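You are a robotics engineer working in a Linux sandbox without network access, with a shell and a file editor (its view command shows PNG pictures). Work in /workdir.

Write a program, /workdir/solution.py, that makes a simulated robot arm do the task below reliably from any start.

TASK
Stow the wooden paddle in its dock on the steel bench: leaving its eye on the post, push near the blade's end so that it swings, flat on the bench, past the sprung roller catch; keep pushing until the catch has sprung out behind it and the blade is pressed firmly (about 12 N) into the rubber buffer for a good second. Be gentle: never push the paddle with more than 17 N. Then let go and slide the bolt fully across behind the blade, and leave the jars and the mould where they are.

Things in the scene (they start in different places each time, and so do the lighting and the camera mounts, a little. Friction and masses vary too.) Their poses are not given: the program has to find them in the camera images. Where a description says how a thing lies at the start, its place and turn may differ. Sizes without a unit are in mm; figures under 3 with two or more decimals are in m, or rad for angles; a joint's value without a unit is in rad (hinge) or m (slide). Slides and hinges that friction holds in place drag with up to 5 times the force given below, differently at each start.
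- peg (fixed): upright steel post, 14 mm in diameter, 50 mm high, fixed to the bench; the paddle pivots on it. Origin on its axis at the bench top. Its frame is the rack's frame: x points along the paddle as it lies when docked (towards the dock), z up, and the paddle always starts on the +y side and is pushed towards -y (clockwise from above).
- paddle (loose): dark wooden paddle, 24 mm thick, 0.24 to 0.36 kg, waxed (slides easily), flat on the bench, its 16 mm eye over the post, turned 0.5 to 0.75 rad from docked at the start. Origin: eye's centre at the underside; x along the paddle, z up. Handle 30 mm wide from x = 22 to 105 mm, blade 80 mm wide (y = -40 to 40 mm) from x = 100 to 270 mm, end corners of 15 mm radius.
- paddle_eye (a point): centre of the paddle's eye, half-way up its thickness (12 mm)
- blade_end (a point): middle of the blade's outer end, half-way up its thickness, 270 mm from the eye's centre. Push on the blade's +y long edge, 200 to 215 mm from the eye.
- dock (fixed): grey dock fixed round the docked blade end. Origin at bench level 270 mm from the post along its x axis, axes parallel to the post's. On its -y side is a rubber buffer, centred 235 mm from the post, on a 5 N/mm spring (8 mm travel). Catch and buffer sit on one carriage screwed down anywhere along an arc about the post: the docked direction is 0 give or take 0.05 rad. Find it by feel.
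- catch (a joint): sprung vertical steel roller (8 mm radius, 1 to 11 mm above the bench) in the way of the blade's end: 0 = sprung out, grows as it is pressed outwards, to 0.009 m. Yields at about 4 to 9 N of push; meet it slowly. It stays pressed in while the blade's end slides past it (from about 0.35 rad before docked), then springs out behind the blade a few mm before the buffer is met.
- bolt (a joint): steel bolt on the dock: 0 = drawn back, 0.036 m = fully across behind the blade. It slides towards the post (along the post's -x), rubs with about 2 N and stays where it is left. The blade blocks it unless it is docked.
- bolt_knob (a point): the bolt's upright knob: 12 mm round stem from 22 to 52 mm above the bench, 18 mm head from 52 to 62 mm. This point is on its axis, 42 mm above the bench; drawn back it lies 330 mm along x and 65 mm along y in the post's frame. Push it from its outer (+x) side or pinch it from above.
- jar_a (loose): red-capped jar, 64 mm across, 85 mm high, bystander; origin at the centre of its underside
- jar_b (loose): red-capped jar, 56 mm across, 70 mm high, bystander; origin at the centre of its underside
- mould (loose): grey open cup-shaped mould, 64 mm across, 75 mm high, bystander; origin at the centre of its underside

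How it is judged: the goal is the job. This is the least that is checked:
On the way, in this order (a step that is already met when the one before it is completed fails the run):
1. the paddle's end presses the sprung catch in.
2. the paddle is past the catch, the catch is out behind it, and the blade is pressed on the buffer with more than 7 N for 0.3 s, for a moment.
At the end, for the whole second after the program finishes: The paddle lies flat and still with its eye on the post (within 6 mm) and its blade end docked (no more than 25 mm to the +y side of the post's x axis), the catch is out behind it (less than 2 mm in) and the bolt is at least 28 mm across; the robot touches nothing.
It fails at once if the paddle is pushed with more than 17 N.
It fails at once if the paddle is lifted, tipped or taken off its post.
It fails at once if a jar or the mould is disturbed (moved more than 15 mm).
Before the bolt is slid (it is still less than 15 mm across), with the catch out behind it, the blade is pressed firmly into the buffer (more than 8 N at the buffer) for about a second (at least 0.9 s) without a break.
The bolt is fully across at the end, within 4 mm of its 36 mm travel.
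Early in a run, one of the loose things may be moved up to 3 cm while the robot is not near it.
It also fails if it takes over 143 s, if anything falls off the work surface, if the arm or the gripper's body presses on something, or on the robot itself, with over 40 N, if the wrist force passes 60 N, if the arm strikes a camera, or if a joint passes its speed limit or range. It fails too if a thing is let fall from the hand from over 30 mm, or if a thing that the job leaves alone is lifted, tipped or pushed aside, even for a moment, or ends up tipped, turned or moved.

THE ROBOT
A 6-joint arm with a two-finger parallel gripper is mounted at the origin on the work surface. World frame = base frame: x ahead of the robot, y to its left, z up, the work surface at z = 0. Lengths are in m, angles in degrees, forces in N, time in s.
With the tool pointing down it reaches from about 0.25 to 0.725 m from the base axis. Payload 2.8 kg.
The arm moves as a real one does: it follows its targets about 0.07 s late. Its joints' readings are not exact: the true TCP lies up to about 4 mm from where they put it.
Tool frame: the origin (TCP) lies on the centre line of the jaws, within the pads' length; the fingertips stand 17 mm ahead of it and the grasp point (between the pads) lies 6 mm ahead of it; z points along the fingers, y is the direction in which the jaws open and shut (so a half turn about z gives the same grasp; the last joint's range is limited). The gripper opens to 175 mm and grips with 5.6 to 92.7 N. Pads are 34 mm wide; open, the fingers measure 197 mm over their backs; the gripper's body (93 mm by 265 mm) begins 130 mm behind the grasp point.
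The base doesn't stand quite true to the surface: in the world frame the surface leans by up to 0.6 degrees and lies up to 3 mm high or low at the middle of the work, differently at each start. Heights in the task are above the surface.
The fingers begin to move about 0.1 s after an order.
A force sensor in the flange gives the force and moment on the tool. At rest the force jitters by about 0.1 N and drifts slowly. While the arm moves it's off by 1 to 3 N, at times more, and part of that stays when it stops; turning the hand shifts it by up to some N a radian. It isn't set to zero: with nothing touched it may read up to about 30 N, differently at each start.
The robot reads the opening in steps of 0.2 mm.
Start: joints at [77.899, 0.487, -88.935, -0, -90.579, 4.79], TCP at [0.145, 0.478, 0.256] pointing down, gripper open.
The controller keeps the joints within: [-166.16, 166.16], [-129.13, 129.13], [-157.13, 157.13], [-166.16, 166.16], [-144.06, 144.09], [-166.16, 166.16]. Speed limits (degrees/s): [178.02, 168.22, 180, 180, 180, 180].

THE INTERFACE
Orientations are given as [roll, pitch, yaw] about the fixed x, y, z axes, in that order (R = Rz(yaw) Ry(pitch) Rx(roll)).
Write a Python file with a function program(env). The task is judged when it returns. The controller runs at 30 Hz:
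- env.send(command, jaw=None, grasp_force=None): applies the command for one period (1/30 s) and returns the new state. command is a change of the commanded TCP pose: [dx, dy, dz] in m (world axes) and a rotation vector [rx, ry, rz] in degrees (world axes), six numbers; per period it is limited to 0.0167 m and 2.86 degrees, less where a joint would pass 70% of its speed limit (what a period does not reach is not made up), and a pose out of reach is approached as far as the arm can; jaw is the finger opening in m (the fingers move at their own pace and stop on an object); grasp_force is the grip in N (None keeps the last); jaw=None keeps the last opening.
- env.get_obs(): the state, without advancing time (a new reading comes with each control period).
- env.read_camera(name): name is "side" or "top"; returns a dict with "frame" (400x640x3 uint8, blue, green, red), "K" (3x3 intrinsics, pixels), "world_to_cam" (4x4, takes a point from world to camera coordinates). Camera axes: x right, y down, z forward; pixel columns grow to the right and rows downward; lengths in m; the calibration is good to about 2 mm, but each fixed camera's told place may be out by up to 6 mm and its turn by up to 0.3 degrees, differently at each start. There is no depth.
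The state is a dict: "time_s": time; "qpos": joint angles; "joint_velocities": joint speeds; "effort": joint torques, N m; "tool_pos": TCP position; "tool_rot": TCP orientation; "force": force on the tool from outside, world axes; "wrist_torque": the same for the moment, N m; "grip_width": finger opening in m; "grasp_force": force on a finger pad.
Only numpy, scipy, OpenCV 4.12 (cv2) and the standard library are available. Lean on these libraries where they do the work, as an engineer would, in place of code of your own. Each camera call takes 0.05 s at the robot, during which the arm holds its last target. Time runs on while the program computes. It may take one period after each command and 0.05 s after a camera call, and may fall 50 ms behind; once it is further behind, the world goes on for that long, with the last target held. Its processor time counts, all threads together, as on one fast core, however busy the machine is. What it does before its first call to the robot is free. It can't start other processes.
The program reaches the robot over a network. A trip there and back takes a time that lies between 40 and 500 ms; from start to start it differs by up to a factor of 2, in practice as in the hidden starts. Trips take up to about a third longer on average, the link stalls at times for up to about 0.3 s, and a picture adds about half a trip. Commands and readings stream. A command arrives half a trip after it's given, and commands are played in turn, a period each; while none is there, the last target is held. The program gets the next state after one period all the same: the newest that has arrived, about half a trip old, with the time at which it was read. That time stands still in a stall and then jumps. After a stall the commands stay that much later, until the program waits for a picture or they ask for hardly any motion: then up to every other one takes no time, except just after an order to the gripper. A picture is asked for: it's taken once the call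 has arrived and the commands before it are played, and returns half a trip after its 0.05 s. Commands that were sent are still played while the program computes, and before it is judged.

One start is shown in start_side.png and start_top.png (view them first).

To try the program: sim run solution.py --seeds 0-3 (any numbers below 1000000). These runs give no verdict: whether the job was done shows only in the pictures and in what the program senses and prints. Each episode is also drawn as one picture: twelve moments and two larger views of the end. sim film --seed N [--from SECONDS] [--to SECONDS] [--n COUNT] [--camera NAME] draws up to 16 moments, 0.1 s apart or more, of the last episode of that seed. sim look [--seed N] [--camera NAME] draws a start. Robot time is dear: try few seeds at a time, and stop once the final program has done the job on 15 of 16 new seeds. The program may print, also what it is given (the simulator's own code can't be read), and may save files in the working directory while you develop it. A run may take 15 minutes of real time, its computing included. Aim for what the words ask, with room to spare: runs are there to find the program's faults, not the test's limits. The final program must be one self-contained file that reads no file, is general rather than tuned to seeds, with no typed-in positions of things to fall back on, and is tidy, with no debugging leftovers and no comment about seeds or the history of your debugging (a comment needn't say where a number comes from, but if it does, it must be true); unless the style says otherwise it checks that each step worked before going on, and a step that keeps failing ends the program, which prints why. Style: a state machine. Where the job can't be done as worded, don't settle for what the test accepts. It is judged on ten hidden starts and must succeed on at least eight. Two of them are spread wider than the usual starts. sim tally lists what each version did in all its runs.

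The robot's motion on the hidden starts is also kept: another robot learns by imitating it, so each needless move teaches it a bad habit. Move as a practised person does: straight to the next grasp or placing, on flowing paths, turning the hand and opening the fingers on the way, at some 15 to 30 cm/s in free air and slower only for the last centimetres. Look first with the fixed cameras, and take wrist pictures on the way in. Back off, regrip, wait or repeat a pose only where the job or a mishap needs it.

View /workdir/start_side.png

View /workdir/start_top.png

```bash
cd /workdir; ls -la; sim --help; sim run --help; sim look --help; sim film --help; nproc; python3 -c "import matplotlib; print(1)"
```

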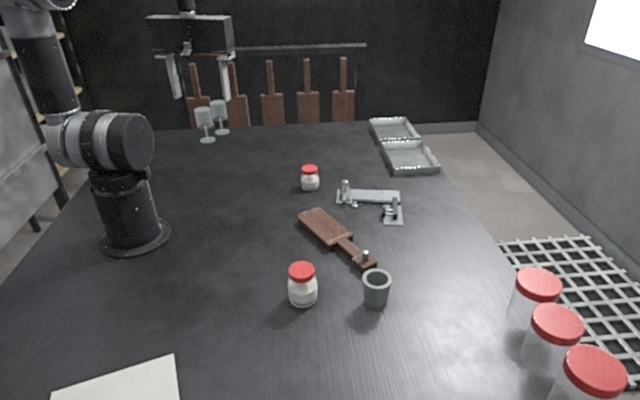

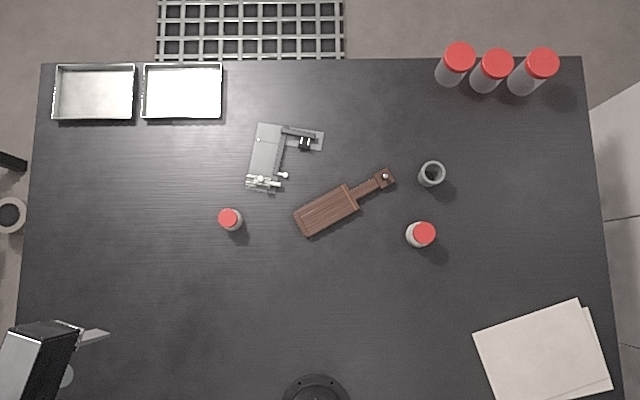

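```text
total 700
drwxr-xr-x  3 agent agent   4096 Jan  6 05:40 .
drwxr-xr-x 23 root  root    4096 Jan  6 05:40 ..
drwxr-xr-x  2 agent agent   4096 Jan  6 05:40 pics
-rw-r--r--  1 agent agent 355829 Jan  1  1970 start_side.png
-rw-r--r--  1 agent agent 344788 Jan  1  1970 start_top.png
usage: sim [-h] {run,look,film,tally} ...

positional arguments:
  {run,look,film,tally}

options:
  -h, --help            show this help message and exit
usage: sim run [-h] [--seeds SEEDS] [--film] program

positional arguments:
  program

options:
  -h, --help     show this help message and exit
  --seeds SEEDS
  --film
usage: sim look [-h] [--seed SEED] [--camera CAMERA]

options:
  -h, --help       show this help message and exit
  --seed SEED
  --camera CAMERA
usage: sim film [-h] [--seed SEED] [--from START] [--to STOP] [--n N]
                [--camera CAMERA]

options:
  -h, --help       show this help message and exit
  --seed SEED
  --from START
  --to STOP
  --n N
  --camera CAMERA
4
Traceback (most recent call last):
  File "<string>", line 1, in <module>
    import matplotlib; print(1)
    ^^^^^^^^^^^^^^^^^
ModuleNotFoundError: No module named 'matplotlib'
```

```bash
cd /workdir; mkdir -p data; for s in 0 1 2 3; do sim look --seed $s; done; ls pics
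cat > cap.py <<'E'
import numpy as np, pickle, time
def program(env):
    o=env.get_obs(); print(o)
    d={}
    for n in ("top","side"):
        d[n]=env.read_camera(n); print(env.get_obs()['time_s'])
    d['obs']=o
    print(d['top']['K'],d['top']['world_to_cam'],d['side']['K'],d['side']['world_to_cam'])
    pickle.dump(d,open('/workdir/data/c_%d.pkl'%(int(d['top']['frame'].sum())%1000000),'wb'))
E
time sim run cap.py --seeds 0-1; ls data pics
```

```text
picture: /workdir/pics/look_1.png
picture: /workdir/pics/look_2.png
picture: /workdir/pics/look_3.png
picture: /workdir/pics/look_4.png
look_1.png
look_2.png
look_3.png
look_4.png
seed 0: ran (2.67 s)
  peaks (forces smoothed over 0.04 s; joint_speed as a share of its limit): {'wrist_N': 0.02, 'joint_speed': 0.0}
  printed:
    {'time_s': 0.0, 'qpos': array([ 7.78989137e+01,  5.11370529e-01, -8.89795140e+01,  6.62859068e-03,
           -9.05785242e+01,  4.78878554e+00]), 'joint_velocities': array([ 0.02242496, -0.01125705, -0.03299439, -0.01218718, -0.03648215,
            0.02927208]), 'effort': array([ 1.68473079e-02, -2.60577125e+01,  2.56160158e+01, -1.24573265e+00,
           -5.45757062e-02,  1.21677475e-02]), 'tool_pos': array([0.14517347, 0.47812487, 0.25491142]), 'tool_rot': array([-1.79999189e+02,  6.97198442e-02,  7.31101915e+01]), 'force': array([  9.16077526,  17.64940974, -29.56546504]), 'wrist_torque': array([ 0.45018368, -0.5511477 , -0.18849236]), 'grasp_force': 0.0, 'grip_width': 0.174899}
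    0.475
    1.175
    [[428.85159618   0.         317.05537166]
     [  0.         428.85159618 194.92482236]
     [  0.           0.           1.        ]] [[-0.00731659 -0.99996636 -0.0037086  -0.01078771]
     [-0.98823849  0.00779718 -0.15272159  0.54778731]
     [ 0.15274537  0.00254758 -0.98826229  1.11697906]
     [ 0.          0.          0.          1.        ]] [[414.45914868   0.         327.74268713]
     [  0.         414.45914868 202.79409831]
     [  0.           0.           1.        ]] [[ 0.99707771 -0.07606634  0.00706812 -0.54670331]
     [-0.03431074 -0.5285606  -0.8482019   0.06197805]
     [ 0.06825554  0.84548069 -0.52962589  1.14424784]
     [ 0.          0.          0.          1.        ]]
seed 1: ran (2.98 s)
  peaks (forces smoothed over 0.04 s; joint_speed as a share of its limit): {'wrist_N': 0.03, 'joint_speed': 0.0}
  printed:
    {'time_s': 0.0, 'qpos': array([ 7.78996323e+01,  5.11292839e-01, -8.89803095e+01,  6.25141415e-03,
           -9.05786465e+01,  4.79018378e+00]), 'joint_velocities': array([-0.01597926,  0.00431153, -0.01724115,  0.02556386,  0.03020205,
            0.04525169]), 'effort': array([-1.93359266e-01, -3.34656233e+01,  2.56652954e+01, -1.27290394e+00,
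            1.58544171e-02,  2.83889681e-02]), 'tool_pos': array([0.1451687 , 0.47812015, 0.25490556]), 'tool_rot': array([-1.79999637e+02,  7.05254387e-02,  7.31095080e+01]), 'force': array([  2.64000333, -16.79546693,  -7.62303934]), 'wrist_torque': array([-0.18225953,  0.06434998, -0.19023486]), 'grasp_force': 0.0, 'grip_width': 0.174899}
    0.55
    1.425
    [[428.85159618   0.         317.05537166]
     [  0.         428.85159618 194.92482236]
     [  0.           0.           1.        ]] [[-1.99626828e-02 -9.99795382e-01 -3.26888276e-03  1.11311684e-02]
     [-9.87963023e-01  2.02278538e-02 -1.53361985e-01  5.43717157e-01]
     [ 1.53396727e-01  1.68018644e-04 -9.88164670e-01  1.13730210e+00]
     [ 0.00000000e+00  0.00000000e+00  0.00000000e+00  1.00000000e+00]] [[414.45914868   0.         327.74268713]
     [  0.         414.45914868 202.79409831]
     [  0.           0.           1.        ]] [[ 0.99497486 -0.09490164 -0.03191721 -0.54101575]
     [-0.07854358 -0.54209531 -0.83663826  0.0873546 ]
     [ 0.06209617  0.83494093 -0.54682512  1.14244396]
     [ 0.          0.          0.          1.        ]]
2 run
data:
c_409985.pkl
c_556518.pkl

pics:
look_1.png
look_2.png
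look_3.png
look_4.png

real	0m1.938s
user	0m0.019s
sys	0m0.008s
```

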